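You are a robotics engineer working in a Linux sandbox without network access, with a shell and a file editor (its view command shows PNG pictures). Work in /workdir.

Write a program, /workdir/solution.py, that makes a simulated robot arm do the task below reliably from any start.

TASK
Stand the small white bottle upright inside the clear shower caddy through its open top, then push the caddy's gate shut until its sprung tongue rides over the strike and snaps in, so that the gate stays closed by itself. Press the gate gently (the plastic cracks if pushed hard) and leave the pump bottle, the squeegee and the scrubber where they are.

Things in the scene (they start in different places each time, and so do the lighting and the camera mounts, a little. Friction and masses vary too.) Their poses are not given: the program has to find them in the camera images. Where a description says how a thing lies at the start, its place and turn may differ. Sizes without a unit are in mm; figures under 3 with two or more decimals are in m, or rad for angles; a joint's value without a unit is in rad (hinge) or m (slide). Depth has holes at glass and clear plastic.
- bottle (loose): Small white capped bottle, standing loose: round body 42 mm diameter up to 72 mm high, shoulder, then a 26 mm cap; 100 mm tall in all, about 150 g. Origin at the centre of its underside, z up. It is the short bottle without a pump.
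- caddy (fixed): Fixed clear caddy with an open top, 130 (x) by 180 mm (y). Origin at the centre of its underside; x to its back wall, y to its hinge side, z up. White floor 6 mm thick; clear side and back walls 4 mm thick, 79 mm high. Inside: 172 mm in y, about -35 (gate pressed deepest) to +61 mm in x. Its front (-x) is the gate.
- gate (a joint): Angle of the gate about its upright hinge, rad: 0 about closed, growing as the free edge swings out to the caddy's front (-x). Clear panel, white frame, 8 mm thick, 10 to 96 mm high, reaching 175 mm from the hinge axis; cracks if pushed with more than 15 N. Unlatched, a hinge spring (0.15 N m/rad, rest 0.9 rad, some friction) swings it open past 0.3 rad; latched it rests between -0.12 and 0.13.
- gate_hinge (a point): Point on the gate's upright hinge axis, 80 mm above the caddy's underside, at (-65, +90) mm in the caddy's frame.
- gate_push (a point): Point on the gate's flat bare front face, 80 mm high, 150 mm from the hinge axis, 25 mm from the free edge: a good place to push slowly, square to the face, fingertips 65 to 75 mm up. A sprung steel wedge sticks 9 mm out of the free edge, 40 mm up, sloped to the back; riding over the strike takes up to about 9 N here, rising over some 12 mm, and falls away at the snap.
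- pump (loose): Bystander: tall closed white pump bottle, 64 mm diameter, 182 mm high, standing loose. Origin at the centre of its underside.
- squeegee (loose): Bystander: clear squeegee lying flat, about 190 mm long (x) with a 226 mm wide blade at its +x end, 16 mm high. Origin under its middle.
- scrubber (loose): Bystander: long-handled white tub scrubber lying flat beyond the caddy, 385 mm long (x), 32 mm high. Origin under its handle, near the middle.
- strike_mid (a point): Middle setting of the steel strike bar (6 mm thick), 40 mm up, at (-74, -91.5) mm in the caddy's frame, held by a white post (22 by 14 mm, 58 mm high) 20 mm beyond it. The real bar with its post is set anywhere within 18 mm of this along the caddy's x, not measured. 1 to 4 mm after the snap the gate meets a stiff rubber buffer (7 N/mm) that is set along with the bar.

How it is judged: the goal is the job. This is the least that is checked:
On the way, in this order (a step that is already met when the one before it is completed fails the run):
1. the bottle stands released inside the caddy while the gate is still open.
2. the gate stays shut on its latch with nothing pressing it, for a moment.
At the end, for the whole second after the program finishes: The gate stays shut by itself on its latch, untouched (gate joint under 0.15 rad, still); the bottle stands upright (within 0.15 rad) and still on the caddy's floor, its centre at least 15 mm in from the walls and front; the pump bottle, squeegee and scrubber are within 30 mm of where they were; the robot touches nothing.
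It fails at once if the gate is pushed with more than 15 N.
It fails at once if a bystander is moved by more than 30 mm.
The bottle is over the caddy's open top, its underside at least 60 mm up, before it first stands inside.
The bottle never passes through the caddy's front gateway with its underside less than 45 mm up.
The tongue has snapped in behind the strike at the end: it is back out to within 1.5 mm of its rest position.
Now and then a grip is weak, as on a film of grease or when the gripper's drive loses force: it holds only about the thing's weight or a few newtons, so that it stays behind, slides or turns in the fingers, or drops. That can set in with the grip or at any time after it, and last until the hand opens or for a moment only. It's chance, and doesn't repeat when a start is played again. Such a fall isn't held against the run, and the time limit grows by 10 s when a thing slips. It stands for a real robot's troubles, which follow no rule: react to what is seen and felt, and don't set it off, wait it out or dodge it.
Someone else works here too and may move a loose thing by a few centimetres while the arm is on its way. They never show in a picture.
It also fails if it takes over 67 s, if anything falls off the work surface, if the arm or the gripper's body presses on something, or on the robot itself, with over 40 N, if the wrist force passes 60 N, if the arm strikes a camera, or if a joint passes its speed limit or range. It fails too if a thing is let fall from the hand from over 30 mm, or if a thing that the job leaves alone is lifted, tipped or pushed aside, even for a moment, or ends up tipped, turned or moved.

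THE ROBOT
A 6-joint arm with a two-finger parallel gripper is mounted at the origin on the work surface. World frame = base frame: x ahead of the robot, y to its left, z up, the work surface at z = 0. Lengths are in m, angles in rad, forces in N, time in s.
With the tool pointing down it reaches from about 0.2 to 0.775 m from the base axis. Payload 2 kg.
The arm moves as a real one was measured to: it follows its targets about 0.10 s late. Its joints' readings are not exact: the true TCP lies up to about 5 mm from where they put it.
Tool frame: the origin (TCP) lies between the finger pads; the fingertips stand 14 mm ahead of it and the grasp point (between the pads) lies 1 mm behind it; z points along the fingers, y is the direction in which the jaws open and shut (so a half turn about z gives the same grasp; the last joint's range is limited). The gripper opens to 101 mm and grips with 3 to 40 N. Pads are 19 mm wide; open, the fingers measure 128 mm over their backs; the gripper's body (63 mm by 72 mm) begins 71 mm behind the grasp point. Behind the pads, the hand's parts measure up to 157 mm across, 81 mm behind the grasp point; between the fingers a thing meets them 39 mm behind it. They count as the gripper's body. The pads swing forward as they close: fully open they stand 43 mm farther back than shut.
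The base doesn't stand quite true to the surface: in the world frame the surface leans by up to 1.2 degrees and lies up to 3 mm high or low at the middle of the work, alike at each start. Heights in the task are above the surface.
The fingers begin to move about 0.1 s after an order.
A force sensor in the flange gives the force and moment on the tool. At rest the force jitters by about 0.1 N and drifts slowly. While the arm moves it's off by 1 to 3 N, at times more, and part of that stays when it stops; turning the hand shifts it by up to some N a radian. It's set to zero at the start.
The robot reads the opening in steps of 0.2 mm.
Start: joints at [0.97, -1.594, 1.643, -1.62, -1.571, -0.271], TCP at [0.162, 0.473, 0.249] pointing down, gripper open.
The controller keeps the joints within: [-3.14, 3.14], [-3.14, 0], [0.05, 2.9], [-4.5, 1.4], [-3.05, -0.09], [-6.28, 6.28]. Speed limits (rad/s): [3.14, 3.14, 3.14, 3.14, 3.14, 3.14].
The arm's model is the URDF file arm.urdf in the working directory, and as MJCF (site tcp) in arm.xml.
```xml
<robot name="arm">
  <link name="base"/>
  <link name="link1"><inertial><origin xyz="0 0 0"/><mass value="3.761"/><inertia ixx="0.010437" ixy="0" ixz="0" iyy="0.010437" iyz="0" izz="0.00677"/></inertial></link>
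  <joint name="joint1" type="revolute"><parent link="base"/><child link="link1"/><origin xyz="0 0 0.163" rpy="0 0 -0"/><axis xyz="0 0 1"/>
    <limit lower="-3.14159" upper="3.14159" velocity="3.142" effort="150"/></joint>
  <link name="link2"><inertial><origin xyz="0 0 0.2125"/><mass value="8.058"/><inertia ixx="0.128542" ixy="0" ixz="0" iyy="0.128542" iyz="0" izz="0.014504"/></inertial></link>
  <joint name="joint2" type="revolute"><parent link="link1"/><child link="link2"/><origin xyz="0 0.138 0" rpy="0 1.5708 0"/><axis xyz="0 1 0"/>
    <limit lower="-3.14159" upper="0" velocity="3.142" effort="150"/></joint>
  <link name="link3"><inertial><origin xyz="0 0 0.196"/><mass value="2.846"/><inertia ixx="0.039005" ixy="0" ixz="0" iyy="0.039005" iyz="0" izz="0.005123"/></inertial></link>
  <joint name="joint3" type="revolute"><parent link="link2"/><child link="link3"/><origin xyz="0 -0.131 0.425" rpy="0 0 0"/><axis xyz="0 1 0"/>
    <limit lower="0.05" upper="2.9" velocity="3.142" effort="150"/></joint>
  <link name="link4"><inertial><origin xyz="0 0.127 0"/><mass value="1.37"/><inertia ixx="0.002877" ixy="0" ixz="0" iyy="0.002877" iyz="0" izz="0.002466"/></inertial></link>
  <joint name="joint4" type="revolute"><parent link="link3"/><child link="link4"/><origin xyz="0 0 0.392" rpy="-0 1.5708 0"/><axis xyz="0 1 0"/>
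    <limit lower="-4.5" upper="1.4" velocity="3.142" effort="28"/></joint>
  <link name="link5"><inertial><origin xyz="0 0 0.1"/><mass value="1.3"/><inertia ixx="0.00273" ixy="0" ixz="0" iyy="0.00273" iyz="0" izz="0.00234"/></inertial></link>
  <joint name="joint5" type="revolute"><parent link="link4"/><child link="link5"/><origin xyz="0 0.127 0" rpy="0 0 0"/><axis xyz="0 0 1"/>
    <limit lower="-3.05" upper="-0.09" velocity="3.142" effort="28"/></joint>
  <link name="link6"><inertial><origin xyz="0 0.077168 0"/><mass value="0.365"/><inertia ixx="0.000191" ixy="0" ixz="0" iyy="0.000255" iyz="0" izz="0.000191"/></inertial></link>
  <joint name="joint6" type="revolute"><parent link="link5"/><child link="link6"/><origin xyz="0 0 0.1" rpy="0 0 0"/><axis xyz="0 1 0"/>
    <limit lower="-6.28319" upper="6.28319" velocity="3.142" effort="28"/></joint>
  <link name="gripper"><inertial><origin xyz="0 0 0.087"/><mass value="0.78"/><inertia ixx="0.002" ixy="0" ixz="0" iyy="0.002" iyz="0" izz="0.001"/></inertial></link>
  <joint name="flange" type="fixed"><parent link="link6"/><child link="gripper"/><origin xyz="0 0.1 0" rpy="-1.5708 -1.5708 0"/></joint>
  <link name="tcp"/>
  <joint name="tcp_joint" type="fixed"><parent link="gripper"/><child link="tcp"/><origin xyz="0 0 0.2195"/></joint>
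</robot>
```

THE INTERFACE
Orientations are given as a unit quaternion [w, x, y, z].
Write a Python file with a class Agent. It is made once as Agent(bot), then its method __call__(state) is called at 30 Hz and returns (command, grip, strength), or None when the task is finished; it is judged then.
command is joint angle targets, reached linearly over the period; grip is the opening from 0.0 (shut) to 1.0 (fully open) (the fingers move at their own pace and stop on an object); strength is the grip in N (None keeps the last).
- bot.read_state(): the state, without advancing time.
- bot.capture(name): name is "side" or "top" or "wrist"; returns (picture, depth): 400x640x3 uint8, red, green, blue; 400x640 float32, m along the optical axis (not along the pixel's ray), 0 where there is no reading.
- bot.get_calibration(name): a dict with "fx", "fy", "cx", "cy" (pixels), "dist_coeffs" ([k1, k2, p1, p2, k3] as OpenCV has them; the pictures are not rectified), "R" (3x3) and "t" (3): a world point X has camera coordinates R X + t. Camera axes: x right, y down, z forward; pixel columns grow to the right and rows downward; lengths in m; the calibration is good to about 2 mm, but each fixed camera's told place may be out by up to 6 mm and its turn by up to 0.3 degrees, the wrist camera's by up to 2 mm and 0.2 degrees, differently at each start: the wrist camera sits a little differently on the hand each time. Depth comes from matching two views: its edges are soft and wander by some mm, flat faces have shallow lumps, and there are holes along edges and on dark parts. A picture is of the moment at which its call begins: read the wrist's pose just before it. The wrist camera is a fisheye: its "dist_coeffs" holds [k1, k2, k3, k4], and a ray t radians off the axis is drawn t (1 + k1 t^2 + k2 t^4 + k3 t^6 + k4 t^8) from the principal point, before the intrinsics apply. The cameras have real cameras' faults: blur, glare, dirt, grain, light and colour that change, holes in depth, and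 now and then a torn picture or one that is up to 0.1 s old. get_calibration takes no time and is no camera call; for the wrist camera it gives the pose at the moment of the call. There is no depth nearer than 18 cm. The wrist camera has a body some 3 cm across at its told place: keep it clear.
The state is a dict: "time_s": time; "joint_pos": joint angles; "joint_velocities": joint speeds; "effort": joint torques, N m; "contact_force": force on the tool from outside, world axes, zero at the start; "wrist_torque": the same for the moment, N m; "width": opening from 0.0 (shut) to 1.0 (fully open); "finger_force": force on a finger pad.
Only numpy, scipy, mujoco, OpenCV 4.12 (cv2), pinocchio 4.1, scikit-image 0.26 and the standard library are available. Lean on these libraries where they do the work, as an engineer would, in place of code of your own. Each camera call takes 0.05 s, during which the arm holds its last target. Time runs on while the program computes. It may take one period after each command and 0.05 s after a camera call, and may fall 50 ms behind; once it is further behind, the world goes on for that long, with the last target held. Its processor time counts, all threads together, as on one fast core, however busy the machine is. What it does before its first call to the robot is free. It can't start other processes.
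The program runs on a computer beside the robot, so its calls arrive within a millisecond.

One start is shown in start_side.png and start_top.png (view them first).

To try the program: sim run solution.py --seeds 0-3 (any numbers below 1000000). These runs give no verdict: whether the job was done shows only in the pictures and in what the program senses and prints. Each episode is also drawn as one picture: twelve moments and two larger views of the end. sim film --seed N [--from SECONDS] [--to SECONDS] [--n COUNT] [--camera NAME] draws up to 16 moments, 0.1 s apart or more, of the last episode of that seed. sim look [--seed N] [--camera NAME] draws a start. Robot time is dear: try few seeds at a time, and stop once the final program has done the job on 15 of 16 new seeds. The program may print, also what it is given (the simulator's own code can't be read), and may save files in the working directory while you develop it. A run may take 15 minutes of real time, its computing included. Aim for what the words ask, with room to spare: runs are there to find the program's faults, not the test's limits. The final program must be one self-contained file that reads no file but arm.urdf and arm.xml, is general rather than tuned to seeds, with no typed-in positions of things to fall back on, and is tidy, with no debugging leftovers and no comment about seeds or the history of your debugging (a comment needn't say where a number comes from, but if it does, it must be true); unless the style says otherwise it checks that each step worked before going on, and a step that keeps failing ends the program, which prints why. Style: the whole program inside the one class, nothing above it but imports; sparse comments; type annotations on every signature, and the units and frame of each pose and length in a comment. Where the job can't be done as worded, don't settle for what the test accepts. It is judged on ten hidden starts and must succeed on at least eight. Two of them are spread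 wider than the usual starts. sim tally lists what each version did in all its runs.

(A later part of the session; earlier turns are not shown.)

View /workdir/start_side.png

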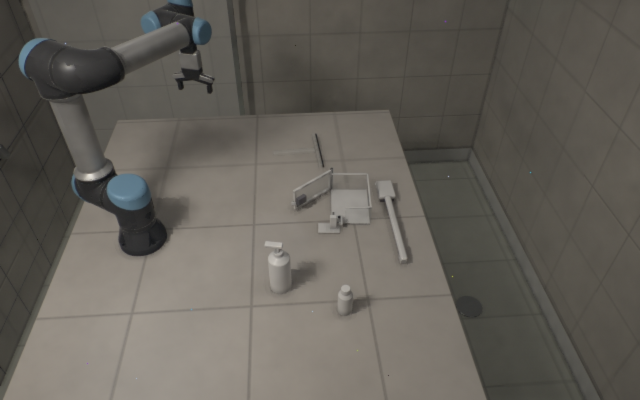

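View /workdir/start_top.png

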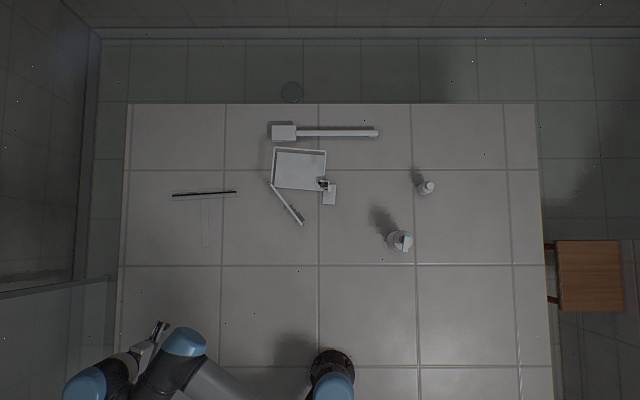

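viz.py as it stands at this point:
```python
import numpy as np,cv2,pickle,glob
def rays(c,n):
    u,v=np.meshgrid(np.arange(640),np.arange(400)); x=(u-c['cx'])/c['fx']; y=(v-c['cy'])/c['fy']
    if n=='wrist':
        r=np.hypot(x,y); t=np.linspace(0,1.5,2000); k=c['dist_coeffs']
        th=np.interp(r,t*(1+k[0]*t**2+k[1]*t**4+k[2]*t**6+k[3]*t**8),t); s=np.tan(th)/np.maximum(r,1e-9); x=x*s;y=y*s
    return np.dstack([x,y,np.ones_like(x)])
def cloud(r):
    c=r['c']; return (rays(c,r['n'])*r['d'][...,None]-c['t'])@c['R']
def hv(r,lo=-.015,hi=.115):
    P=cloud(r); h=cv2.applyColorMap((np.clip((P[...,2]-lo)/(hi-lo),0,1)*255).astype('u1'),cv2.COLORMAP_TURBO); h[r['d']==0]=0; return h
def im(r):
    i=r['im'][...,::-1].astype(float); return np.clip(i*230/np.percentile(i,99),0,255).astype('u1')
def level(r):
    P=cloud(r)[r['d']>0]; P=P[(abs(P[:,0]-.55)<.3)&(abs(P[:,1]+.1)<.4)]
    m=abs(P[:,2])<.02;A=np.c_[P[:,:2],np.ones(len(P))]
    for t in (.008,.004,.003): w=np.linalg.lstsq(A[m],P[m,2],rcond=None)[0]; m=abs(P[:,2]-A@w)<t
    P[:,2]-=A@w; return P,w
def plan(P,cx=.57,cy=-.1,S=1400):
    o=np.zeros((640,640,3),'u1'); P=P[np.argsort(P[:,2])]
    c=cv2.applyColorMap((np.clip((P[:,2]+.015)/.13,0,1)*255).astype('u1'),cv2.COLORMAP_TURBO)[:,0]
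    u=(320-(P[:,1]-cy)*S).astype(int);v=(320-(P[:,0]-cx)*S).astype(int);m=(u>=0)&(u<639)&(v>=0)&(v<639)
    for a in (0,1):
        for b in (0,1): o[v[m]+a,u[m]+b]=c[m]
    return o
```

```bash
cd /workdir; cat > solution.py <<'E'
from collections.abc import Callable, Generator
from itertools import product
from typing import Any, NamedTuple

import cv2
import mujoco
import numpy as np
from scipy import ndimage
from scipy.optimize import least_squares
from scipy.spatial import cKDTree
from scipy.spatial.transform import Rotation


class Agent:
    """Stands the bottle in the caddy, then latches the gate.

    Units are m, rad, N and s. Poses are 4x4 matrices. Points and poses are in the table frame
    (the base frame levelled so that the work surface is z = 0) unless a comment names another.
    Methods that take robot time are generators which yield once per control period.
    """

    class Failure(Exception):
        """A step cannot be completed."""

    class Bottle(NamedTuple):
        base: np.ndarray  # centre of the underside, m, table frame
        axis: np.ndarray  # unit vector to the cap, table frame

    class Plan(NamedTuple):
        pick: np.ndarray  # TCP pose, m, table frame
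        place: np.ndarray  # TCP pose, m, table frame
        opening: float  # jaw gap on the approach, m

    DT = 1 / 30  # s
    TIME_LIMIT = 67.0  # s

    # Caddy frame, m.
    RIM = np.array([[-0.065, 0.088], [0.063, 0.088], [0.063, -0.088], [-0.018, -0.088]])
    HINGE = np.array([-0.065, 0.090])
    POST = np.array([-0.074, -0.1115])  # at the strike's middle setting
    SPOTS = ((0.014, 0.005), (0.014, 0.035), (0.014, -0.030))  # where the bottle may stand

    # Heights above the surface, m.
    FLOOR_Z, POST_Z, RIM_Z, GATE_Z, PUMP_Z = 0.006, 0.058, 0.079, 0.096, 0.182
    TRAVEL_Z = 0.235  # of the TCP, fingertips clear of the pump bottle
    PUSH_Z = 0.084  # of the TCP, fingertips 70 mm up

    # Distances from the hinge axis, m.
    GATE_LENGTH, PUSH_RADIUS, STRIKE_RADIUS = 0.175, 0.152, 0.1815

    # Bottle frame, m: the outline as (radius, height).
    PROFILE = np.array([[0, 0], [0.021, 0], [0.021, 0.072], [0.013, 0.083], [0.013, 0.1], [0, 0.1]])
    RADIUS = 0.021

    FULL_OPENING, RELEASE_OPENING = 0.101, 0.062  # jaw gaps, m
    GRIP_FORCE = 30.0  # N
    PUSH_LIMIT = 10.5  # N, on top of the hinge spring's 1 N
    CREEP_SPEED = 0.004  # m/s

    def __init__(self, bot: Any) -> None:
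        cv2.setNumThreads(1)
        self.model = mujoco.MjModel.from_xml_path("arm.xml")
        self.data = mujoco.MjData(self.model)
        self.bot = bot
        self.rays = {name: self.pixel_rays(name) for name in ("top", "wrist")}
        self.state = bot.read_state()
        self.joints = np.array(self.state["joint_pos"], float)  # commanded, rad
        self.opening = self.FULL_OPENING  # commanded jaw gap, m
        self.table = np.eye(4)  # pose of the table frame, m, base frame
        self.home = self.tool()  # TCP pose out of the top camera's way, m, table frame
        self.camera = self.local(self.home, self.camera_pose("wrist")[:3, 3])  # m, tool frame
        self.caddy = np.eye(4)  # pose, m, table frame
        self.gate = 0.0  # rad
        self.strike = 0.0  # shift from the middle setting along the caddy's x, m
        self.pump = np.empty((0, 3))  # surface points, m, table frame
        self.scrubber = np.empty((0, 3))  # surface points, m, table frame
        self.bare = np.empty((0, 3))  # points seen on the bare surface, m, table frame
        self.steps = self.run()

    def __call__(self, state: dict[str, Any]) -> tuple[np.ndarray, float, float] | None:
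        self.state = state
        try:
            next(self.steps)
        except StopIteration:
            return None
        except self.Failure as why:
            print(f"Giving up: {why}.")
            return None
        return self.joints.copy(), self.opening / self.FULL_OPENING, self.GRIP_FORCE

    # ---- The job ----

    def run(self) -> Generator[None, None, None]:
        bottle = yield from self.survey()
        yield from self.measure_caddy()
        yield from self.stow_bottle(bottle)
        yield from self.shut_gate()
        print("Done: the bottle stands in the caddy and the gate is latched.")

    def survey(self) -> Generator[None, None, Bottle]:
        """Finds everything roughly with the top camera."""
        for _ in range(4):
            points = yield from self.scan("top", 3)
            if self.locate_caddy(points) and self.locate_gate(points, 0.045) and self.locate_pump(points):
                self.locate_scrubber(points)
                self.bare = self.thin(points[np.abs(points[:, 2]) < 0.007], 0.008)
                bottle = self.locate_bottle(points, 0.005)
                if bottle is not None:
                    return bottle
        raise self.Failure("the top camera does not show the caddy and both bottles")

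    def measure_caddy(self) -> Generator[None, None, None]:
        for sideways in (-0.03, 0.01, -0.07):  # m, caddy frame
            yield from self.travel(self.caddy @ self.downward([-0.11, sideways, self.TRAVEL_Z], 0.0))
            points = yield from self.scan("wrist", 3, relevel=True)
            if self.refine_caddy(points) and self.locate_gate(points) and self.locate_strike(points):
                return
        raise self.Failure("the wrist camera does not show the caddy's rim, gate and strike post")

    def stow_bottle(self, bottle: Bottle) -> Generator[None, None, None]:
        bottle = yield from self.find_bottle(bottle.base)
        for _ in range(6):
            plan = yield from self.line_up(bottle)
            if plan is not None and (yield from self.grasp(plan)):
                yield from self.carry(plan)
            bottle = yield from self.find_bottle(self.tool()[:3, 3])
            if self.stowed(bottle):
                return
            print("The bottle does not stand in the caddy yet; going for it again.")
        raise self.Failure("the bottle could not be stood in the caddy")

    def find_bottle(self, near: np.ndarray) -> Generator[None, None, Bottle]:
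        """Looks around `near` (m, table frame), then over the whole surface."""
        for _ in range(3):
            yield from self.travel(self.viewpoint(near))
            bottle = yield from self.look_at_bottle()
            if bottle is not None:
                return bottle
            yield from self.travel(self.home)
            bottle = self.locate_bottle((yield from self.scan("top", 3)), 0.005)
            if bottle is not None:
                near = bottle.base + 0.05 * bottle.axis
        raise self.Failure("the bottle is nowhere to be seen")

    def look_at_bottle(self) -> Generator[None, None, Bottle | None]:
        for _ in range(2):
            points = yield from self.scan("wrist", 2)
            self.locate_pump(points)
            bottle = self.locate_bottle(points, 0.0025)
            if bottle is not None:
                return bottle
        return None

    def line_up(self, bottle: Bottle) -> Generator[None, None, Plan | None]:
        """Hovers at the bottle until a fresh look finds it where it was expected."""
        for _ in range(5):
            plan = self.plan_transfer(bottle)
            self.opening = plan.opening
            yield from self.travel(self.backed_off(plan.pick, 0.075), bottle)
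            seen = yield from self.look_at_bottle()
            if seen is None:
                return None
            shift = seen.base - bottle.base + 0.05 * (seen.axis - bottle.axis)  # of its middle, m
            if np.linalg.norm(shift) < 0.006 and seen.axis @ bottle.axis > np.cos(0.08):
                return plan._replace(pick=self.shifted(plan.pick, shift))
            bottle = seen
        return None

    def grasp(self, plan: Plan) -> Generator[None, None, bool]:
        rest = self.force()
        route = [self.backed_off(plan.pick, 0.06), plan.pick]
        blocked = yield from self.move(route, 0.12, lambda: np.linalg.norm(self.force() - rest) > 9.0)
        if not blocked:
            yield from self.set_jaws(0.0)
            if self.holding():
                return True
        print("The fingers met something on the way in." if blocked else "The grip is not firm.")
        yield from self.set_jaws(plan.opening)
        yield from self.move([self.backed_off(plan.pick, 0.075)], 0.2)
        return False

    def carry(self, plan: Plan) -> Generator[None, None, None]:
        """Takes the bottle to its place; if the grip fails, sets it down at the nearer end."""
        route, place = self.carry_route(plan), plan.place
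        if (yield from self.move(route, 0.3, lambda: not self.holding())):
            print("The bottle is slipping.")
            here = self.tool()
            if np.linalg.norm(here[:2, 3] - plan.pick[:2, 3]) < 0.02:
                place = plan.pick
            rise = here[2, 3] - place[2, 3]  # m
            route = [self.shifted(place, [0, 0, up]) for up in (rise, min(rise, 0.04))]
            yield from self.move(route, 0.3, self.empty)
        if not self.empty():
            yield from self.set_down(place)
        yield from self.set_jaws(self.RELEASE_OPENING)
        yield from self.move([self.backed_off(self.tool(), 0.06)], 0.2)

    def set_down(self, place: np.ndarray) -> Generator[None, None, None]:
        """Lowers through the TCP pose `place` until the bottle is felt to stand."""
        rest = yield from self.resting_force(0.25)
        landed = yield from self.move(
            [self.shifted(place, [0, 0, -0.009])], 0.022,
            lambda: self.force()[2] - rest[2] > 3.5 or self.empty())
        if not landed:
            print("No landing was felt.")

    def shut_gate(self) -> Generator[None, None, None]:
        latched = -np.arcsin(self.strike / self.STRIKE_RADIUS)  # gate angle, rad
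        for attempt in range(3):
            yield from self.push_gate(latched, self.PUSH_LIMIT + 0.5 * attempt)
            self.opening = self.FULL_OPENING
            yield from self.travel(self.caddy @ self.downward([-0.10, 0.0, self.TRAVEL_Z], 0.0))
            for _ in range(3):
                if self.locate_gate((yield from self.scan("wrist", 2))):
                    break
            else:
                raise self.Failure("the gate cannot be seen after the push")
            if self.gate < min(latched + 0.05, 0.145):
                bottle = yield from self.look_at_bottle()
                if bottle is None or not self.stowed(bottle):
                    raise self.Failure("the gate is shut but the bottle is not seen standing inside")
                return
            print(f"The gate stands at {self.gate:.2f} rad, not latched.")
        raise self.Failure("the gate does not latch under a safe push")

    def push_gate(self, latched: float, limit: float) -> Generator[None, None, None]:
        """Swings the gate up to the strike, creeps over it with at most `limit` N and lets go."""
        near = latched + 0.13  # gate angle just short of the strike, rad
        start = max(self.gate, near) + 0.14
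        self.opening = 0.0
        above = self.shifted(self.push_pose(start), [0, 0, self.TRAVEL_Z - self.PUSH_Z])
        yield from self.travel(above)
        yield from self.move([self.shifted(self.push_pose(start), [0, 0, 0.04])], 0.3)
        rest = yield from self.resting_force(0.2)

        def pressed() -> bool:
            return bool(np.linalg.norm(self.force() - rest) > 8.0)

        if not (yield from self.move([self.push_pose(start)], 0.07, pressed)):
            arc = [self.push_pose(angle) for angle in np.linspace(start, near, 25)]
            yield from self.move(arc, 0.06, pressed)
            yield from self.creep_over_strike(latched, limit)
            angle = self.pushed_angle()
            yield from self.move([self.push_pose(angle + 0.04)], 0.02)
            yield from self.move([self.push_pose(angle + 0.12)], 0.06)
        yield from self.move([self.shifted(self.tool(), [0, 0, self.TRAVEL_Z - self.PUSH_Z])], 0.3)

    def creep_over_strike(self, latched: float, limit: float) -> Generator[None, None, None]:
        """Pushes until the force has fallen away at the snap and the buffer is just felt."""
        rest = yield from self.resting_force(0.5)
        angle, end = self.pushed_angle(), latched - 0.07
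        peak, trough, recent = 0.0, None, [0.0] * 3
        while angle > end:
            pose = self.push_pose(angle)
            push = float((rest - self.force()) @ pose[:3, 0])  # N, square to the gate
            recent = recent[1:] + [push]
            steady = float(np.median(recent))
            peak = max(peak, steady)
            if trough is not None:
                trough = min(trough, steady)
            elif peak > 2.5 and steady < 0.5 * peak and angle < latched + 0.04:
                trough = steady
            if push > limit or (trough is not None and push > trough + 2.5):
                return
            angle -= self.CREEP_SPEED * (0.5 if push > 7.5 else 1.0) * self.DT / self.PUSH_RADIUS
            self.command(pose)
            yield

    def stowed(self, bottle: Bottle) -> bool:
        x, y, _ = self.local(self.caddy, bottle.base)  # m, caddy frame
        return bool(bottle.axis[2] > 0.99 and -0.011 < x < 0.044 and abs(y) < 0.069)

    # ---- Planning ----

    def plan_transfer(self, bottle: Bottle) -> Plan:
        """Picks the grasp and the placing pose that leave the hand most room."""
        stands = [self.world(self.caddy, np.array([x, y, self.FLOOR_Z])) for x, y in self.SPOTS]
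        headings = np.arange(24) * np.pi / 12
        if bottle.axis[2] > 0.99:
            frames = [self.pose(bottle.base, heading) for heading in headings]
            grips = [self.downward([0, 0, 0.063], 0.0)]
            goals = [self.pose(stands[0], heading) for heading in headings]
            plan = self.best_plan(frames, grips, goals)
        else:
            # A fallen bottle is gripped at a slant, so that the hand is above it lying and standing.
            heading = np.arctan2(bottle.axis[1], bottle.axis[0])
            frames = [self.pose(bottle.base, heading, np.arccos(bottle.axis[2]))]
            goals = [self.pose(stand, heading) for stand, heading in product(stands, headings[::2])]
            plan = self.best_plan(frames, self.slanted_grips((0.7, 0.9, 1.1), (0.052,)), goals)
            if plan is None:
                grips = self.slanted_grips((1.3, np.pi / 2, 1.85), (0.045, 0.025, 0.06))
                plan = self.best_plan(frames, grips, self.open_ground())
        if plan is None:
            raise self.Failure("there is no room for the fingers around the bottle")
        return plan

    def slanted_grips(self, slants: tuple[float, ...], heights: tuple[float, ...]) -> list[np.ndarray]:
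        """TCP poses in the bottle frame, `slants` rad off its axis and `heights` m along it."""
        return [self.pose([0, 0, height], 0.0, -slant) @ self.downward([0, 0, 0], flip)
                for height, slant, flip in product(heights, slants, (0.0, np.pi))]

    def open_ground(self) -> list[np.ndarray]:
        """Poses of the bottle lying on bare surface near the caddy, its cap towards the robot."""
        cells = self.thin(self.bare * [1, 1, 0], 0.03)
        cells = cells[np.abs(np.linalg.norm(cells, axis=1) - 0.53) < 0.1]
        room = cKDTree(self.obstacles()[:, :2]).query(cells[:, :2])[0]  # m
        seen = cKDTree(self.thin(self.bare * [1, 1, 0], 0.01)).query_ball_point(cells, 0.09, return_length=True)
        score = (np.minimum(room, 0.16) - 0.1 * np.linalg.norm(cells - self.caddy[:3, 3], axis=1)
                 + np.minimum(seen / np.median(seen), 0.96))
        spot = cells[np.argmax(score)] + [0, 0, self.RADIUS]
        inwards = np.arctan2(-spot[1], -spot[0])
        return [self.backed_off(self.pose(spot, inwards + turn, np.pi / 2), 0.05) for turn in (-0.8, 0.0, 0.8)]

    def best_plan(self, frames: list[np.ndarray], grips: list[np.ndarray], goals: list[np.ndarray]) -> Plan | None:
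        """`frames` and `goals` are bottle poses now and after; `grips` are TCP poses in the bottle frame."""
        obstacles, here = self.obstacles(), self.tool()
        forwards = self.caddy @ self.downward([0, 0, 0], 0.0)
        best, best_score = None, -np.inf
        for grip in grips:
            picks = []
            for frame, opening in product(frames, (0.08, 0.064, 0.054)):
                pick = frame @ grip
                room = min(self.clearance(pick, opening, obstacles), opening / 2 - self.RADIUS)
                if room > 0.002:
                    turning = self.turn(here, pick) + self.turn(forwards, pick)
                    picks.append((room - 0.002 * turning, pick, opening))
            picks.sort(key=lambda option: -option[0])
            chosen = next((option for option in picks if self.reachable(option[1])), None)
            if chosen is None:
                continue
            pick_score, pick, opening = chosen
            for goal in goals:
                place = goal @ grip
                room = min(self.clearance(place, self.RELEASE_OPENING, obstacles), 0.02)
                score = pick_score + room - 0.002 * self.turn(pick, place) - 0.003 * self.turn(forwards, place)
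                if room > 0.005 and score > best_score and self.reachable(place):
                    best, best_score = self.Plan(pick, place, opening), score
        return best

    def carry_route(self, plan: Plan) -> list[np.ndarray]:
        """TCP poses up, across and down to just over the place, as low as clears everything."""
        obstacles = self.obstacles()
        for height in np.arange(0.175, 0.29, 0.02):  # of the TCP, m
            ends = [self.shifted(pose, [0, 0, height - pose[2, 3]]) for pose in (plan.pick, plan.place)]
            if all(self.clearance(self.blend(*ends, share), 2 * self.RADIUS, obstacles, loaded=True) > 0.018
                   for share in np.linspace(0.1, 1, 16)):
                break
        return [*ends, self.shifted(plan.place, [0, 0, 0.022])]

    def viewpoint(self, point: np.ndarray) -> np.ndarray:
        """A TCP pose that puts the wrist camera over `point` (m, table frame)."""
        heading = np.arctan2(point[1], point[0])
        reach = np.clip(np.hypot(point[0], point[1]) - 0.06, 0.25, 0.7)  # m from the base axis
        return self.downward([reach * np.cos(heading), reach * np.sin(heading), self.TRAVEL_Z], heading)

    def push_pose(self, angle: float) -> np.ndarray:
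        """The TCP pose with the side of the shut fingers flat on the gate at `angle`."""
        standoff = 0.004 + 0.0095  # half the gate and half a pad, m
        pose = self.gate_frame(angle) @ self.downward([-standoff, -self.PUSH_RADIUS, self.PUSH_Z], 0.0)
        crowding = np.clip(0.012 - self.clearance(pose, 0.0, self.pump), 0.0, 0.04)  # m
        return self.shifted(pose, -crowding * pose[:3, 1])

    def pushed_angle(self) -> float:
        """The gate angle that the commanded hand is square to."""
        facing = self.caddy[:3, :3].T @ self.tool()[:3, 0]
        return float(-np.arctan2(facing[1], facing[0]))

    def gate_frame(self, angle: float) -> np.ndarray:
        """The gate's pose: origin under the hinge, x through the panel to its back, free edge at -y."""
        return self.caddy @ self.pose([*self.HINGE, 0.0], -angle)

    def obstacles(self) -> np.ndarray:
        """Points (m, table frame) on everything but the small bottle."""
        walls = [self.block([*a, 0.004], [*b, self.RIM_Z]) for a, b in zip(self.RIM, self.RIM[1:])]
        x, y = self.POST + [self.strike, 0.0]  # m, caddy frame
        latch = [self.block([x - 0.011, y - 0.007, 0.004], [x + 0.011, y + 0.007, self.POST_Z]),
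                 self.block([x, y, 0.03], [x, y + 0.023, 0.052]),
                 self.block([x, y, 0.004], [x + 0.032, y + 0.038, 0.026])]
        gate = [self.block([0, 0, 0.01], [0, -self.GATE_LENGTH, self.GATE_Z]),  # m, gate frame
                self.block([0, -0.143, 0.025], [0.016, -0.18, 0.055])]
        return np.vstack([self.world(self.caddy, np.vstack(walls + latch)),
                          self.world(self.gate_frame(self.gate), np.vstack(gate)), self.pump, self.scrubber])

    def clearance(self, pose: np.ndarray, opening: float, points: np.ndarray, loaded: bool = False) -> float:
        """Least distance (m) from `points` to the hand at the TCP `pose`, its jaws `opening` m apart."""
        half = opening / 2
        tip = 0.014 - self.pad_setback(min(opening, 2 * self.RADIUS))
        # Boxes as (low corner, high corner), m, tool frame, mirrored in y.
        boxes = [([-0.010, half, -0.045], [0.010, half + 0.014, tip]),
                 ([-0.016, -1.0, -0.100], [0.016, half + 0.029, tip - 0.048]),
                 ([-0.036, -1.0, -0.220], [0.036, 0.038, -0.072]),
                 ([-0.060, -1.0, -0.380], [0.060, 0.060, -0.220]),
                 (self.camera * [0, 0, 1] - 0.022, self.camera * [1, 0, 1] + [0.022, 0.032, 0.022])]
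        if loaded:
            boxes.append(([-0.024, -1.0, -0.04], [0.024, 0.024, 0.07]))
        local = self.local(pose, points)
        local[:, 1] = np.abs(local[:, 1])
        local = local[(local[:, 1] < 0.11) & (np.abs(local[:, 0]) < 0.14) & (local[:, 2] < 0.1)]
        low, high = np.array(boxes).transpose(1, 0, 2)[:, :, None]
        gaps = np.maximum(np.maximum(low - local, local - high), 0.0)
        return float(np.sqrt(np.einsum("bpi,bpi->bp", gaps, gaps).min(initial=0.03 ** 2)))

    @staticmethod
    def pad_setback(opening: float) -> float:
        """How far (m, along the tool's z) the pads stand back at a jaw gap of `opening` m."""
        link = 0.055  # m
        return float(link - np.sqrt(link ** 2 - (opening / 2 + 0.003) ** 2))

    def reachable(self, pose: np.ndarray) -> bool:
        poses = (pose, self.backed_off(pose, 0.075), self.shifted(pose, [0, 0, self.TRAVEL_Z - pose[2, 3]]))
        return all(self.solve(each, 0.2) is not None for each in poses)

    # ---- Perception ----

    def pixel_rays(self, name: str) -> np.ndarray:
        """Each pixel's ray in the camera frame, scaled to unit depth."""
        lens = self.bot.get_calibration(name)
        matrix = np.array([[lens["fx"], 0, lens["cx"]], [0, lens["fy"], lens["cy"]], [0, 0, 1]])
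        pixels = np.dstack(np.meshgrid(np.arange(640.0), np.arange(400.0))).reshape(-1, 1, 2)
        undistort = cv2.fisheye.undistortPoints if name == "wrist" else cv2.undistortPoints
        flat = undistort(pixels, matrix, np.asarray(lens["dist_coeffs"], float)).reshape(400, 640, 2)
        return np.dstack([flat, np.ones((400, 640))])

    def camera_pose(self, name: str) -> np.ndarray:
        """The camera's pose now, m, base frame."""
        calibration = self.bot.get_calibration(name)
        view = np.eye(4)
        view[:3, :3], view[:3, 3] = calibration["R"], calibration["t"]
        return np.linalg.inv(view)

    def scan(self, name: str, shots: int, relevel: bool = False) -> Generator[None, None, np.ndarray]:
        """Depth points off the robot (m, table frame). A wrist scan also updates the table frame."""
        if name == "wrist":
            yield from self.wait(0.3)
        rays, clouds = self.rays[name], []
        for _ in range(shots):
            camera = self.camera_pose(name)
            depth = self.bot.capture(name)[1]
            valid = (depth > 0) & (np.abs(rays[..., 0]) < 1.2)
            clouds.append(self.world(camera, rays[valid] * depth[valid, None]))
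            yield
        points = np.vstack(clouds)  # m, base frame
        reach = np.hypot(points[:, 0], points[:, 1])
        points = points[(reach > 0.2) & (reach < 1.0) & (points[:, 2] > -0.03) & (points[:, 2] < 0.2)]
        in_hand = self.local(self.table @ self.tool(), points)
        tip = 0.024 - self.pad_setback(self.opening)  # m, tool frame
        points = points[(in_hand[:, 2] > tip) | (np.abs(in_hand[:, 0]) > 0.022) | (np.abs(in_hand[:, 1]) > 0.08)]
        surface = self.fit_surface(points[::23])
        if name == "wrist":
            below = self.local(surface, camera[:3, 3]) * [1, 1, 0]
            if relevel:
                self.table = surface
            self.table[2, 3] += self.local(self.table, self.world(surface, below))[2]
        heights = (points - surface[:3, 3]) @ surface[:3, 2]
        return np.column_stack([self.local(self.table, points)[:, :2], heights])

    def fit_surface(self, points: np.ndarray) -> np.ndarray:
        """The pose of the work surface from depth `points`; both m, base frame."""
        design = np.column_stack([points[:, :2], np.ones(len(points))])
        plane = np.zeros(3)
        for band in (0.025, 0.008, 0.004, 0.003):  # m
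            close = np.abs(points[:, 2] - design @ plane) < band
            if close.sum() < 100:
                return self.table.copy()
            plane = np.linalg.lstsq(design[close], points[close, 2], rcond=None)[0]
        surface = self.pose([0, 0, plane[2]], 0.0)
        surface[:3, :3] = Rotation.from_rotvec([plane[1], -plane[0], 0]).as_matrix()
        return surface

    def locate_caddy(self, points: np.ndarray) -> bool:
        """Matches the rim's outline against a plan view of the raised points."""
        cell = 0.005  # m
        raised = points[(points[:, 2] > 0.045) & (points[:, 2] < 0.09), :2]
        if len(raised) < 30:
            return False
        counts, corner = self.plan_view(raised, cell, 0.1)
        nearness = np.exp(-0.5 * (ndimage.distance_transform_edt(counts == 0) / 1.2) ** 2).astype(np.float32)
        rim = np.vstack([self.block([*a, 0], [*b, 0]) for a, b in zip(self.RIM, self.RIM[1:])])
        inside = self.block([-0.04, -0.06, 0], [0.04, 0.06, 0])  # m, caddy frame
        best = 0.0
        for heading in np.arange(-np.pi, np.pi, 0.07):
            kernel = np.zeros((49, 49), np.float32)
            for shape, weight in ((rim, 1.0), (inside, -1.0)):
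                cells = np.rint(self.world(self.pose([0, 0, 0], heading), shape) / cell).astype(int) + 24
                np.add.at(kernel, (cells[:, 0], cells[:, 1]), weight / len(shape))
            match = cv2.filter2D(nearness, -1, kernel, borderType=cv2.BORDER_CONSTANT)
            _, score, _, (column, row) = cv2.minMaxLoc(match)
            if score > best:
                best, self.caddy = score, self.pose([*(corner + cell * np.array([row, column])), 0], heading)
        return best > 0.45

    def refine_caddy(self, points: np.ndarray) -> bool:
        rim = self.thin(points[np.abs(points[:, 2] - self.RIM_Z) < 0.006], 0.002)
        if not self.locate_caddy(rim):
            return False
        rim = self.local(self.caddy, rim)
        rim = rim[self.outline_distance(rim[:, :2], self.RIM) < 0.015]

        def misfit(change: np.ndarray) -> np.ndarray:
            return self.outline_distance(self.local(self.pose([*change[:2], 0], change[2]), rim)[:, :2], self.RIM)

        fit = least_squares(misfit, np.zeros(3), loss="soft_l1", f_scale=0.003, x_scale=[1, 1, 10], max_nfev=25)
        self.caddy = self.caddy @ self.pose([*fit.x[:2], 0], fit.x[2])
        return bool(np.median(fit.fun) < 0.003)

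    def locate_gate(self, points: np.ndarray, above: float = 0.089) -> bool:
        """Reads the gate's angle off the points higher than `above` m."""
        top = points[(points[:, 2] > above) & (points[:, 2] < self.GATE_Z + 0.008)]
        spokes = self.HINGE - self.thin(self.local(self.caddy, top) * [1, 1, 0], 0.002)[:, :2]
        radii, angles = np.linalg.norm(spokes, axis=1), np.arctan2(spokes[:, 0], spokes[:, 1])
        along = (radii > 0.035) & (radii < self.GATE_LENGTH)
        radii, angles = radii[along], angles[along]
        on_line = np.abs(angles - np.arange(-0.25, 1.7, 0.01)[:, None]) * radii < 0.007
        lengths = np.array([len(np.unique(radii[line] // 0.005)) * 0.005 for line in on_line])  # m
        if lengths.max() < 0.045:
            return False
        self.gate = float(np.median(angles[on_line[np.argmax(lengths + 1e-4 * on_line.sum(axis=1))]]))
        return True

    def locate_strike(self, points: np.ndarray) -> bool:
        top = self.local(self.caddy, points[np.abs(points[:, 2] - self.POST_Z) < 0.005])[:, :2] - self.POST
        shifts = top[(np.abs(top[:, 0]) < 0.034) & (np.abs(top[:, 1]) < 0.007), 0]  # m, caddy's x
        if len(shifts) < 30:
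            return False
        self.strike = float(np.clip(np.median(shifts), -0.018, 0.018))
        return True

    def locate_pump(self, points: np.ndarray) -> bool:
        """Models the pump bottle as a cylinder under its head; keeps the old model if little of it shows."""
        tall = points[points[:, 2] > 0.112]
        if len(self.pump):
            tall = tall[np.linalg.norm(tall[:, :2] - self.pump[0, :2], axis=1) < 0.1]
        tall = self.thin(tall, 0.004)
        if len(tall) < 100:
            return False
        guess = self.densest(tall, 0.02)
        body = points[(points[:, 2] > 0.04) & (points[:, 2] < 0.125)]
        body = self.thin(body[np.linalg.norm(body[:, :2] - guess, axis=1) < 0.05], 0.004)
        if len(body) < 40:
            return False
        centre = least_squares(lambda xy: np.linalg.norm(body[:, :2] - xy, axis=1) - 0.032, guess,
                               loss="cauchy", f_scale=0.003, max_nfev=20).x
        if len(self.pump):
            self.pump[:, :2] += centre - self.pump[0, :2]
            return True
        wall = [[*(centre + 0.032 * np.array([np.cos(a), np.sin(a)])), z]
                for a, z in product(np.arange(32) * np.pi / 16, np.arange(0.005, 0.145, 0.007))]
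        head = self.thin(tall[np.linalg.norm(tall[:, :2] - centre, axis=1) < 0.06], 0.008)
        self.pump = np.vstack([[*centre, self.PUMP_Z], wall, head])  # the first point is on its axis
        return True

    def locate_scrubber(self, points: np.ndarray) -> None:
        """Takes the long, low things outside the caddy for the scrubber."""
        cell = 0.006  # m
        low = self.thin(points[(points[:, 2] > 0.016) & (points[:, 2] < 0.045)], cell)
        low = low[cKDTree(self.obstacles()[:, :2]).query(low[:, :2])[0] > 0.015]
        if len(low):
            counts, corner = self.plan_view(low[:, :2], cell, 0.02)
            labels = ndimage.label(ndimage.binary_dilation(counts > 0))[0]
            long = [index + 1 for index, (rows, columns) in enumerate(ndimage.find_objects(labels))
                    if cell * np.hypot(rows.stop - rows.start, columns.stop - columns.start) > 0.25]
            cells = np.rint((low[:, :2] - corner) / cell).astype(int)
            self.scrubber = np.vstack([self.scrubber, low[np.isin(labels[cells[:, 0], cells[:, 1]], long)]])

    def locate_bottle(self, points: np.ndarray, noise: float) -> Bottle | None:
        """Fits the bottle, standing or fallen, to the unexplained points, which are good to `noise` m."""
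        loose = self.thin(points[(points[:, 2] > 0.02) & (points[:, 2] < 0.114)], 0.003)
        margin = 0.005 + 1.5 * noise  # m
        loose = loose[cKDTree(self.obstacles()).query(loose, distance_upper_bound=margin)[0] > margin]
        high, low = loose[loose[:, 2] > 0.088], loose[(loose[:, 2] > 0.034) & (loose[:, 2] < 0.075)]
        fits = []
        if len(high) > 20:
            fits.append(self.fit_standing(loose, self.densest(high, 0.01), noise))
        if len(low) > 60:
            fits += [self.fit_fallen(loose, self.densest(low, 0.015), sense, noise) for sense in (1, -1)]
        support = [int((self.bottle_distance(loose, fit) < noise).sum()) for fit in fits]
        if not fits or max(support) < 120:
            return None
        return fits[0] if fits[0].axis[2] == 1 and support[0] > 0.75 * max(support) else fits[np.argmax(support)]

    def fit_standing(self, points: np.ndarray, guess: np.ndarray, noise: float) -> Bottle:
        """`guess` is the cap's (x, y), m, table frame."""
        points = points[np.linalg.norm(points[:, :2] - guess, axis=1) < 0.032]
        inside = np.all(np.abs(self.local(self.caddy, np.array([*guess, 0]))[:2]) < np.abs(self.HINGE))

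        def bottle(xy: np.ndarray) -> "Agent.Bottle":
            return self.Bottle(np.array([*xy, self.FLOOR_Z if inside else 0.0]), np.array([0.0, 0.0, 1.0]))

        return bottle(least_squares(lambda xy: self.bottle_distance(points, bottle(xy)), guess,
                                    loss="cauchy", f_scale=noise, max_nfev=20).x)

    def fit_fallen(self, points: np.ndarray, guess: np.ndarray, sense: int, noise: float) -> Bottle:
        """`guess` is the body's (x, y), m, table frame; `sense` picks the end taken for the cap."""
        points = points[np.linalg.norm(points[:, :2] - guess, axis=1) < 0.075]
        points = points[::1 + len(points) // 600]
        ridge = points[points[:, 2] >= np.median(points[:, 2])]
        along = sense * np.linalg.svd(ridge - ridge.mean(axis=0), full_matrices=False)[2][0]

        def bottle(x: np.ndarray) -> "Agent.Bottle":
            axis = np.array([np.cos(x[3]) * np.cos(x[4]), np.sin(x[3]) * np.cos(x[4]), np.sin(x[4])])
            return self.Bottle(x[:3] - 0.04 * axis, axis)

        start = [*guess, np.median(ridge[:, 2]) - 0.019, np.arctan2(along[1], along[0]), np.arcsin(along[2])]
        return bottle(least_squares(lambda x: self.bottle_distance(points, bottle(x)), start, loss="cauchy",
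                                    f_scale=noise, x_scale=[1, 1, 1, 25, 25], max_nfev=25).x)

    def bottle_distance(self, points: np.ndarray, bottle: Bottle) -> np.ndarray:
        """Each point's distance from the bottle's surface, m."""
        offsets = points - bottle.base
        heights = offsets @ bottle.axis
        radii = np.linalg.norm(offsets - heights[:, None] * bottle.axis, axis=1)
        return self.outline_distance(np.column_stack([radii, heights]), self.PROFILE)

    def densest(self, points: np.ndarray, blur: float) -> np.ndarray:
        """The (x, y) where `points` crowd most, smoothed over `blur` m."""
        cell = 0.004  # m
        counts, corner = self.plan_view(points[:, :2], cell, 3 * blur)
        column, row = cv2.minMaxLoc(cv2.GaussianBlur(counts, (0, 0), blur / cell))[3]
        return corner + cell * np.array([row, column])

    # ---- Motion and touch ----

    def travel(self, goal: np.ndarray, bottle: Bottle | None = None) -> Generator[None, None, None]:
        """Moves the empty hand to the TCP pose `goal`: straight if known to be clear, else over the top."""
        here = self.tool()
        route = [self.shifted(pose, [0, 0, max(self.TRAVEL_Z - pose[2, 3], 0.0)]) for pose in (here, goal)]
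        if bottle is not None:
            obstacles = self.obstacles()
            spine = bottle.base + np.linspace(0.02, 0.085, 5)[:, None] * bottle.axis
            straight = [self.blend(here, goal, share) for share in np.linspace(0, 1, 12)]
            if all(self.clearance(pose, self.opening, obstacles) > 0.015
                   and self.clearance(pose, self.opening, spine) > 0.028 for pose in straight):
                route = []
        rest = self.force()
        if (yield from self.move([*route, goal], 0.45, lambda: np.linalg.norm(self.force() - rest) > 25.0)):
            raise self.Failure("the hand ran into something")

    def move(self, route: list[np.ndarray], speed: float,
             stop: Callable[[], bool] | None = None) -> Generator[None, None, bool]:
        """Follows the TCP poses of `route` at `speed` m/s. Returns whether `stop` cut it short."""
        path, here = [self.joints], self.tool()
        times, seed = [0.0], self.joints
        for goal in route:
            duration = max(np.linalg.norm(goal[:3, 3] - here[:3, 3]) / speed, self.turn(here, goal) / 1.5, 1e-4)
            count = int(np.ceil(duration / 0.06))
            for share in np.arange(1, count + 1) / count:
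                seed = self.solve(self.blend(here, goal, share), 0.02, seed)
                if seed is None:
                    raise self.Failure("a move leaves the arm's reach")
                times.append(times[-1] + max(duration / count, np.abs(seed - path[-1]).max() / 2.0))
                path.append(seed)
            here = goal
        # A short window over the timed path softens its start, corners and end.
        window = np.hanning(13 if speed > 0.1 else 7)
        ticks = np.arange(-len(window) + 3, times[-1] / self.DT + len(window) - 1) * self.DT
        timed = [np.convolve(np.interp(ticks, times, joint), window / window.sum(), "valid")
                 for joint in np.transpose(path)]
        for joints in np.transpose(timed):
            if stop is not None and stop():
                return True
            self.joints = joints
            yield
        return False

    def command(self, pose: np.ndarray) -> None:
        joints = self.solve(pose, 0.02)
        if joints is None:
            raise self.Failure("a move leaves the arm's reach")
        self.joints = joints

    def set_jaws(self, opening: float) -> Generator[None, None, None]:
        """Orders a jaw gap of `opening` m and waits for the fingers to stop."""
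        self.opening = opening
        yield from self.wait(0.2)
        for _ in range(15):
            before = self.gap()
            yield from self.wait(0.1)
            if abs(self.gap() - before) < 0.0005:
                return

    def wait(self, seconds: float) -> Generator[None, None, None]:
        for _ in range(round(seconds / self.DT)):
            yield

    def resting_force(self, settle: float) -> Generator[None, None, np.ndarray]:
        yield from self.wait(settle)
        readings = []
        for _ in range(3):
            readings.append(self.force())
            yield
        return np.mean(readings, axis=0)

    def force(self) -> np.ndarray:
        """The force on the tool, N, table frame."""
        return self.table[:3, :3].T @ np.asarray(self.state["contact_force"])

    def gap(self) -> float:
        """The measured jaw gap, m."""
        return float(self.state["width"] * self.FULL_OPENING)

    def holding(self) -> bool:
        return abs(self.gap() - 2 * self.RADIUS) < 0.004 and self.state["finger_force"] > 0.4 * self.GRIP_FORCE

    def empty(self) -> bool:
        return self.gap() < 0.015

    # ---- Kinematics and geometry ----

    def forward(self, joints: np.ndarray) -> np.ndarray:
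        """The TCP pose at `joints`, m, base frame."""
        self.data.qpos[:] = joints
        mujoco.mj_kinematics(self.model, self.data)
        pose = np.eye(4)
        pose[:3, :3], pose[:3, 3] = self.data.site("tcp").xmat.reshape(3, 3), self.data.site("tcp").xpos
        return pose

    def tool(self) -> np.ndarray:
        """The commanded TCP pose, m, table frame."""
        return np.linalg.inv(self.table) @ self.forward(self.joints)

    def solve(self, pose: np.ndarray, margin: float, guess: np.ndarray | None = None) -> np.ndarray | None:
        """Joint angles for the TCP `pose` (m, table frame), at least `margin` rad inside their ranges."""
        goal, jacobian = self.table @ pose, np.zeros((6, 6))
        joints = self.joints if guess is None else guess
        for _ in range(40):
            now = self.forward(joints)
            twist = Rotation.from_matrix(goal[:3, :3] @ now[:3, :3].T).as_rotvec()
            error = np.concatenate([goal[:3, 3] - now[:3, 3], twist])
            if np.abs(error).max() < 2e-6:
                low, high = self.model.jnt_range.T
                return joints if np.all((joints > low + margin) & (joints < high - margin)) else None
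            mujoco.mj_comPos(self.model, self.data)
            mujoco.mj_jacSite(self.model, self.data, jacobian[:3], jacobian[3:], self.model.site("tcp").id)
            step = jacobian.T @ np.linalg.solve(jacobian @ jacobian.T + 1e-5 * np.eye(6), error)
            joints = joints + step / max(1.0, np.abs(step).max() / 0.4)
        return None

    @staticmethod
    def pose(position: Any, heading: float, tilt: float = 0.0) -> np.ndarray:
        """A pose at `position` (m), turned by `heading` about z and then by `tilt` about its own y."""
        pose = np.eye(4)
        pose[:3, :3], pose[:3, 3] = Rotation.from_euler("ZY", [heading, tilt]).as_matrix(), position
        return pose

    def downward(self, position: Any, heading: float) -> np.ndarray:
        """A TCP pose at `position` (m) pointing down, its camera side towards `heading`."""
        return self.pose(position, heading) @ np.diag([1.0, -1.0, -1.0, 1.0])

    @staticmethod
    def shifted(pose: np.ndarray, offset: Any) -> np.ndarray:
        """`pose` moved by `offset` (m, in the frame that the pose is given in)."""
        moved = pose.copy()
        moved[:3, 3] += offset
        return moved

    def backed_off(self, pose: np.ndarray, distance: float) -> np.ndarray:
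        """`pose` moved `distance` m against its own z."""
        return self.shifted(pose, -distance * pose[:3, 2])

    @staticmethod
    def blend(start: np.ndarray, end: np.ndarray, share: float) -> np.ndarray:
        twist = Rotation.from_matrix(start[:3, :3].T @ end[:3, :3]).as_rotvec()
        pose = start + share * (end - start)
        pose[:3, :3] = start[:3, :3] @ Rotation.from_rotvec(share * twist).as_matrix()
        return pose

    @staticmethod
    def turn(start: np.ndarray, end: np.ndarray) -> float:
        return float(np.arccos(np.clip((np.sum(start[:3, :3] * end[:3, :3]) - 1) / 2, -1, 1)))

    @staticmethod
    def world(pose: np.ndarray, points: np.ndarray) -> np.ndarray:
        """Takes `points` (m) out of the frame at `pose`."""
        return points @ pose[:3, :3].T + pose[:3, 3]

    @staticmethod
    def local(pose: np.ndarray, points: np.ndarray) -> np.ndarray:
        """Takes `points` (m) into the frame at `pose`."""
        return (points - pose[:3, 3]) @ pose[:3, :3]

    @staticmethod
    def block(corner: list[float], opposite: list[float]) -> np.ndarray:
        """Points at most 6 mm apart that fill the box between two corners (m, any one frame)."""
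        edges = [np.linspace(a, b, 1 + int(np.ceil(abs(b - a) / 0.006))) for a, b in zip(corner, opposite)]
        return np.stack(np.meshgrid(*edges), axis=-1).reshape(-1, 3)

    @staticmethod
    def thin(points: np.ndarray, cell: float) -> np.ndarray:
        """One point from each cube of side `cell` m."""
        keys = np.floor(points / cell).astype(np.int64) @ np.array([1 << 40, 1 << 20, 1])
        return points[np.unique(keys, return_index=True)[1]]

    @staticmethod
    def plan_view(points: np.ndarray, cell: float, border: float) -> tuple[np.ndarray, np.ndarray]:
        """Counts of (x, y) `points` per square of side `cell`, and the first square's centre; all in m."""
        corner = points.min(axis=0) - border
        cells = np.rint((points - corner) / cell).astype(int)
        counts = np.zeros(cells.max(axis=0) + 1 + int(border / cell), np.float32)
        np.add.at(counts, (cells[:, 0], cells[:, 1]), 1)
        return counts, corner

    @staticmethod
    def outline_distance(points: np.ndarray, outline: np.ndarray) -> np.ndarray:
        """Distances (m) of plane `points` from the polyline `outline` in the same frame."""
        edges, offsets = np.diff(outline, axis=0), points[:, None] - outline[:-1]
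        shares = np.clip(np.einsum("pei,ei->pe", offsets, edges) / (edges ** 2).sum(axis=1), 0, 1)
        gaps = offsets - shares[..., None] * edges
        return np.sqrt(np.einsum("pei,pei->pe", gaps, gaps).min(axis=1))
E
cat > off.py <<'E'
from viz import *
import time
from solution import Agent
np.set_printoptions(precision=4,suppress=True)
class Bot:
    def __init__(s,rec): s.rec=rec; s.tag='start'; s.i=0
    def cur(s,n): 
        L=[r for r in s.rec if r['n']==n and r['tag']==s.tag]; return L[s.i%len(L)]
    def read_state(s): return s.cur('wrist')['st']
    def get_calibration(s,n): return s.cur(n)['c']
    def capture(s,n): r=s.cur(n); s.i+=1; return r['im'],r['d']
def ex(g):
    try:
        while 1: next(g)
    except StopIteration as e: return e.value
def show(a): print('  caddy',a.caddy[:2,3],round(np.arctan2(a.caddy[1,0],a.caddy[0,0]),3),'gate',round(a.gate,3),'strike',round(a.strike,4),'pump',a.pump[0],len(a.scrubber))
if __name__=='__main__':
  for f in sorted(glob.glob('data/c_*')):
    rec,_=pickle.load(open(f,'rb')); b=Bot(rec); t=time.process_time(); a=Agent(b); print('init',time.process_time()-t)
    t=time.process_time(); print(ex(a.survey()),time.process_time()-t); show(a)
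    for tag in ('v0','v1','v2','v3'):
        b.tag=tag; a.joints=np.array(b.read_state()['joint_pos']); t=time.process_time()
        P=ex(a.scan('wrist',2,tag=='v0')); t1=time.process_time();print(tag,a.refine_caddy(P),a.locate_gate(P),a.locate_strike(P),a.locate_pump(P),bt:=a.locate_bottle(P,.0025),a.table[2,3].round(4),round(t1-t,2),round(time.process_time()-t1,2)); show(a)
    t=time.process_time(); p=a.plan_transfer(bt); print(p.pick[:3,[0,3]].T,p.place[:3,[0,3]].T,p.opening,a.carry_route(p)[0][2,3],time.process_time()-t)
E
OMP_NUM_THREADS=1 python3 off.py
```

```text
init 0.048735046000000004
Bottle(base=array([ 0.6457, -0.1946,  0.    ]), axis=array([0., 0., 1.])) 0.37272590499999997
  caddy [ 0.6318 -0.0405] 0.008 gate 1.036 strike 0.0 pump [ 0.4299 -0.1907  0.182 ] 1168
v0 True True True True Bottle(base=array([ 0.6385, -0.1965,  0.    ]), axis=array([0., 0., 1.])) -0.0017 0.03 0.16
  caddy [ 0.6314 -0.0395] -0.002 gate 1.055 strike -0.0135 pump [ 0.4245 -0.1862  0.182 ] 1168
v1 True True True True Bottle(base=array([ 0.6268, -0.1744,  0.    ]), axis=array([0., 0., 1.])) -0.0014 0.03 0.15
  caddy [ 0.6318 -0.0392] -0.002 gate 1.053 strike -0.0137 pump [ 0.4248 -0.1857  0.182 ] 1168
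v2 True True True True Bottle(base=array([ 0.6268, -0.1745,  0.    ]), axis=array([0., 0., 1.])) -0.0016 0.03 0.16
  caddy [ 0.6318 -0.0391] -0.001 gate 1.049 strike -0.0139 pump [ 0.4249 -0.1859  0.182 ] 1168
v3 True True True True Bottle(base=array([ 0.6301, -0.1724,  0.    ]), axis=array([0., 0., 1.])) -0.0013 0.03 0.17
  caddy [ 0.6345 -0.039 ] 0.004 gate 1.057 strike -0.0146 pump [ 0.4276 -0.1847  0.182 ] 1168
[[ 0.5     0.866   0.    ]
 [ 0.6301 -0.1724  0.063 ]] [[ 1.      0.      0.    ]
 [ 0.6485 -0.0339  0.069 ]] 0.08 0.175 0.028576066000000067
init 0.03868229000000012
Bottle(base=array([ 0.4964, -0.1986,  0.    ]), axis=array([0., 0., 1.])) 0.46444534599999976
  caddy [0.6193 0.043 ] -0.202 gate 0.803 strike 0.0 pump [ 0.5766 -0.2932  0.182 ] 1059
v0 True True True True Bottle(base=array([ 0.4887, -0.2   ,  0.    ]), axis=array([0., 0., 1.])) -0.0019 0.03 0.16
  caddy [0.6115 0.0366] -0.219 gate 0.791 strike 0.0043 pump [ 0.5653 -0.2974  0.182 ] 1059
v1 True True True False Bottle(base=array([ 0.4894, -0.1997,  0.    ]), axis=array([0., 0., 1.])) -0.0018 0.03 0.17
  caddy [0.6121 0.0371] -0.219 gate 0.79 strike 0.0039 pump [ 0.5653 -0.2974  0.182 ] 1059
v2 True True True True Bottle(base=array([ 0.4893, -0.2   ,  0.    ]), axis=array([0., 0., 1.])) -0.0019 0.03 0.16
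  caddy [0.612  0.0366] -0.217 gate 0.793 strike 0.0044 pump [ 0.5656 -0.2975  0.182 ] 1059
v3 True True True True Bottle(base=array([ 0.4922, -0.1985,  0.    ]), axis=array([0., 0., 1.])) -0.0023 0.03 0.18
  caddy [0.6149 0.036 ] -0.221 gate 0.789 strike 0.0051 pump [ 0.5687 -0.2971  0.182 ] 1059
[[ 1.      0.      0.    ]
 [ 0.4922 -0.1985  0.063 ]] [[ 0.9659 -0.2588  0.    ]
 [ 0.6296  0.0378  0.069 ]] 0.08 0.175 0.028094415999999622
init 0.04507010499999975
Bottle(base=array([ 0.5211, -0.1685,  0.    ]), axis=array([0., 0., 1.])) 0.4886308060000002
  caddy [ 0.7028 -0.034 ] -0.202 gate 0.875 strike 0.0 pump [ 0.6254 -0.3263  0.182 ] 1114
v0 True False False False Bottle(base=array([ 0.5187, -0.1731,  0.    ]), axis=array([0., 0., 1.])) -0.0046 0.04 0.16
  caddy [0.5609 0.0774] -1.114 gate 0.875 strike 0.0 pump [ 0.6254 -0.3263  0.182 ] 1114
v1 True False False False Bottle(base=array([ 0.5191, -0.173 ,  0.    ]), axis=array([0., 0., 1.])) -0.0041 0.04 0.15
  caddy [ 0.6325 -0.028 ] 2.002 gate 0.875 strike 0.0 pump [ 0.6254 -0.3263  0.182 ] 1114
v2 True False False False Bottle(base=array([ 0.519, -0.173,  0.   ]), axis=array([0., 0., 1.])) -0.0045 0.03 0.15
  caddy [0.5646 0.0802] -1.124 gate 0.875 strike 0.0 pump [ 0.6254 -0.3263  0.182 ] 1114
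v3 False True False True Bottle(base=array([ 0.5212, -0.1709,  0.    ]), axis=array([0., 0., 1.])) -0.0043 0.03 0.15
  caddy [ 0.6632 -0.0308] -0.202 gate 0.645 strike 0.0 pump [ 0.6245 -0.3295  0.182 ] 1114
[[ 1.      0.      0.    ]
 [ 0.5212 -0.1709  0.063 ]] [[ 1.      0.      0.    ]
 [ 0.6779 -0.0287  0.069 ]] 0.08 0.175 0.026220463999999666
```

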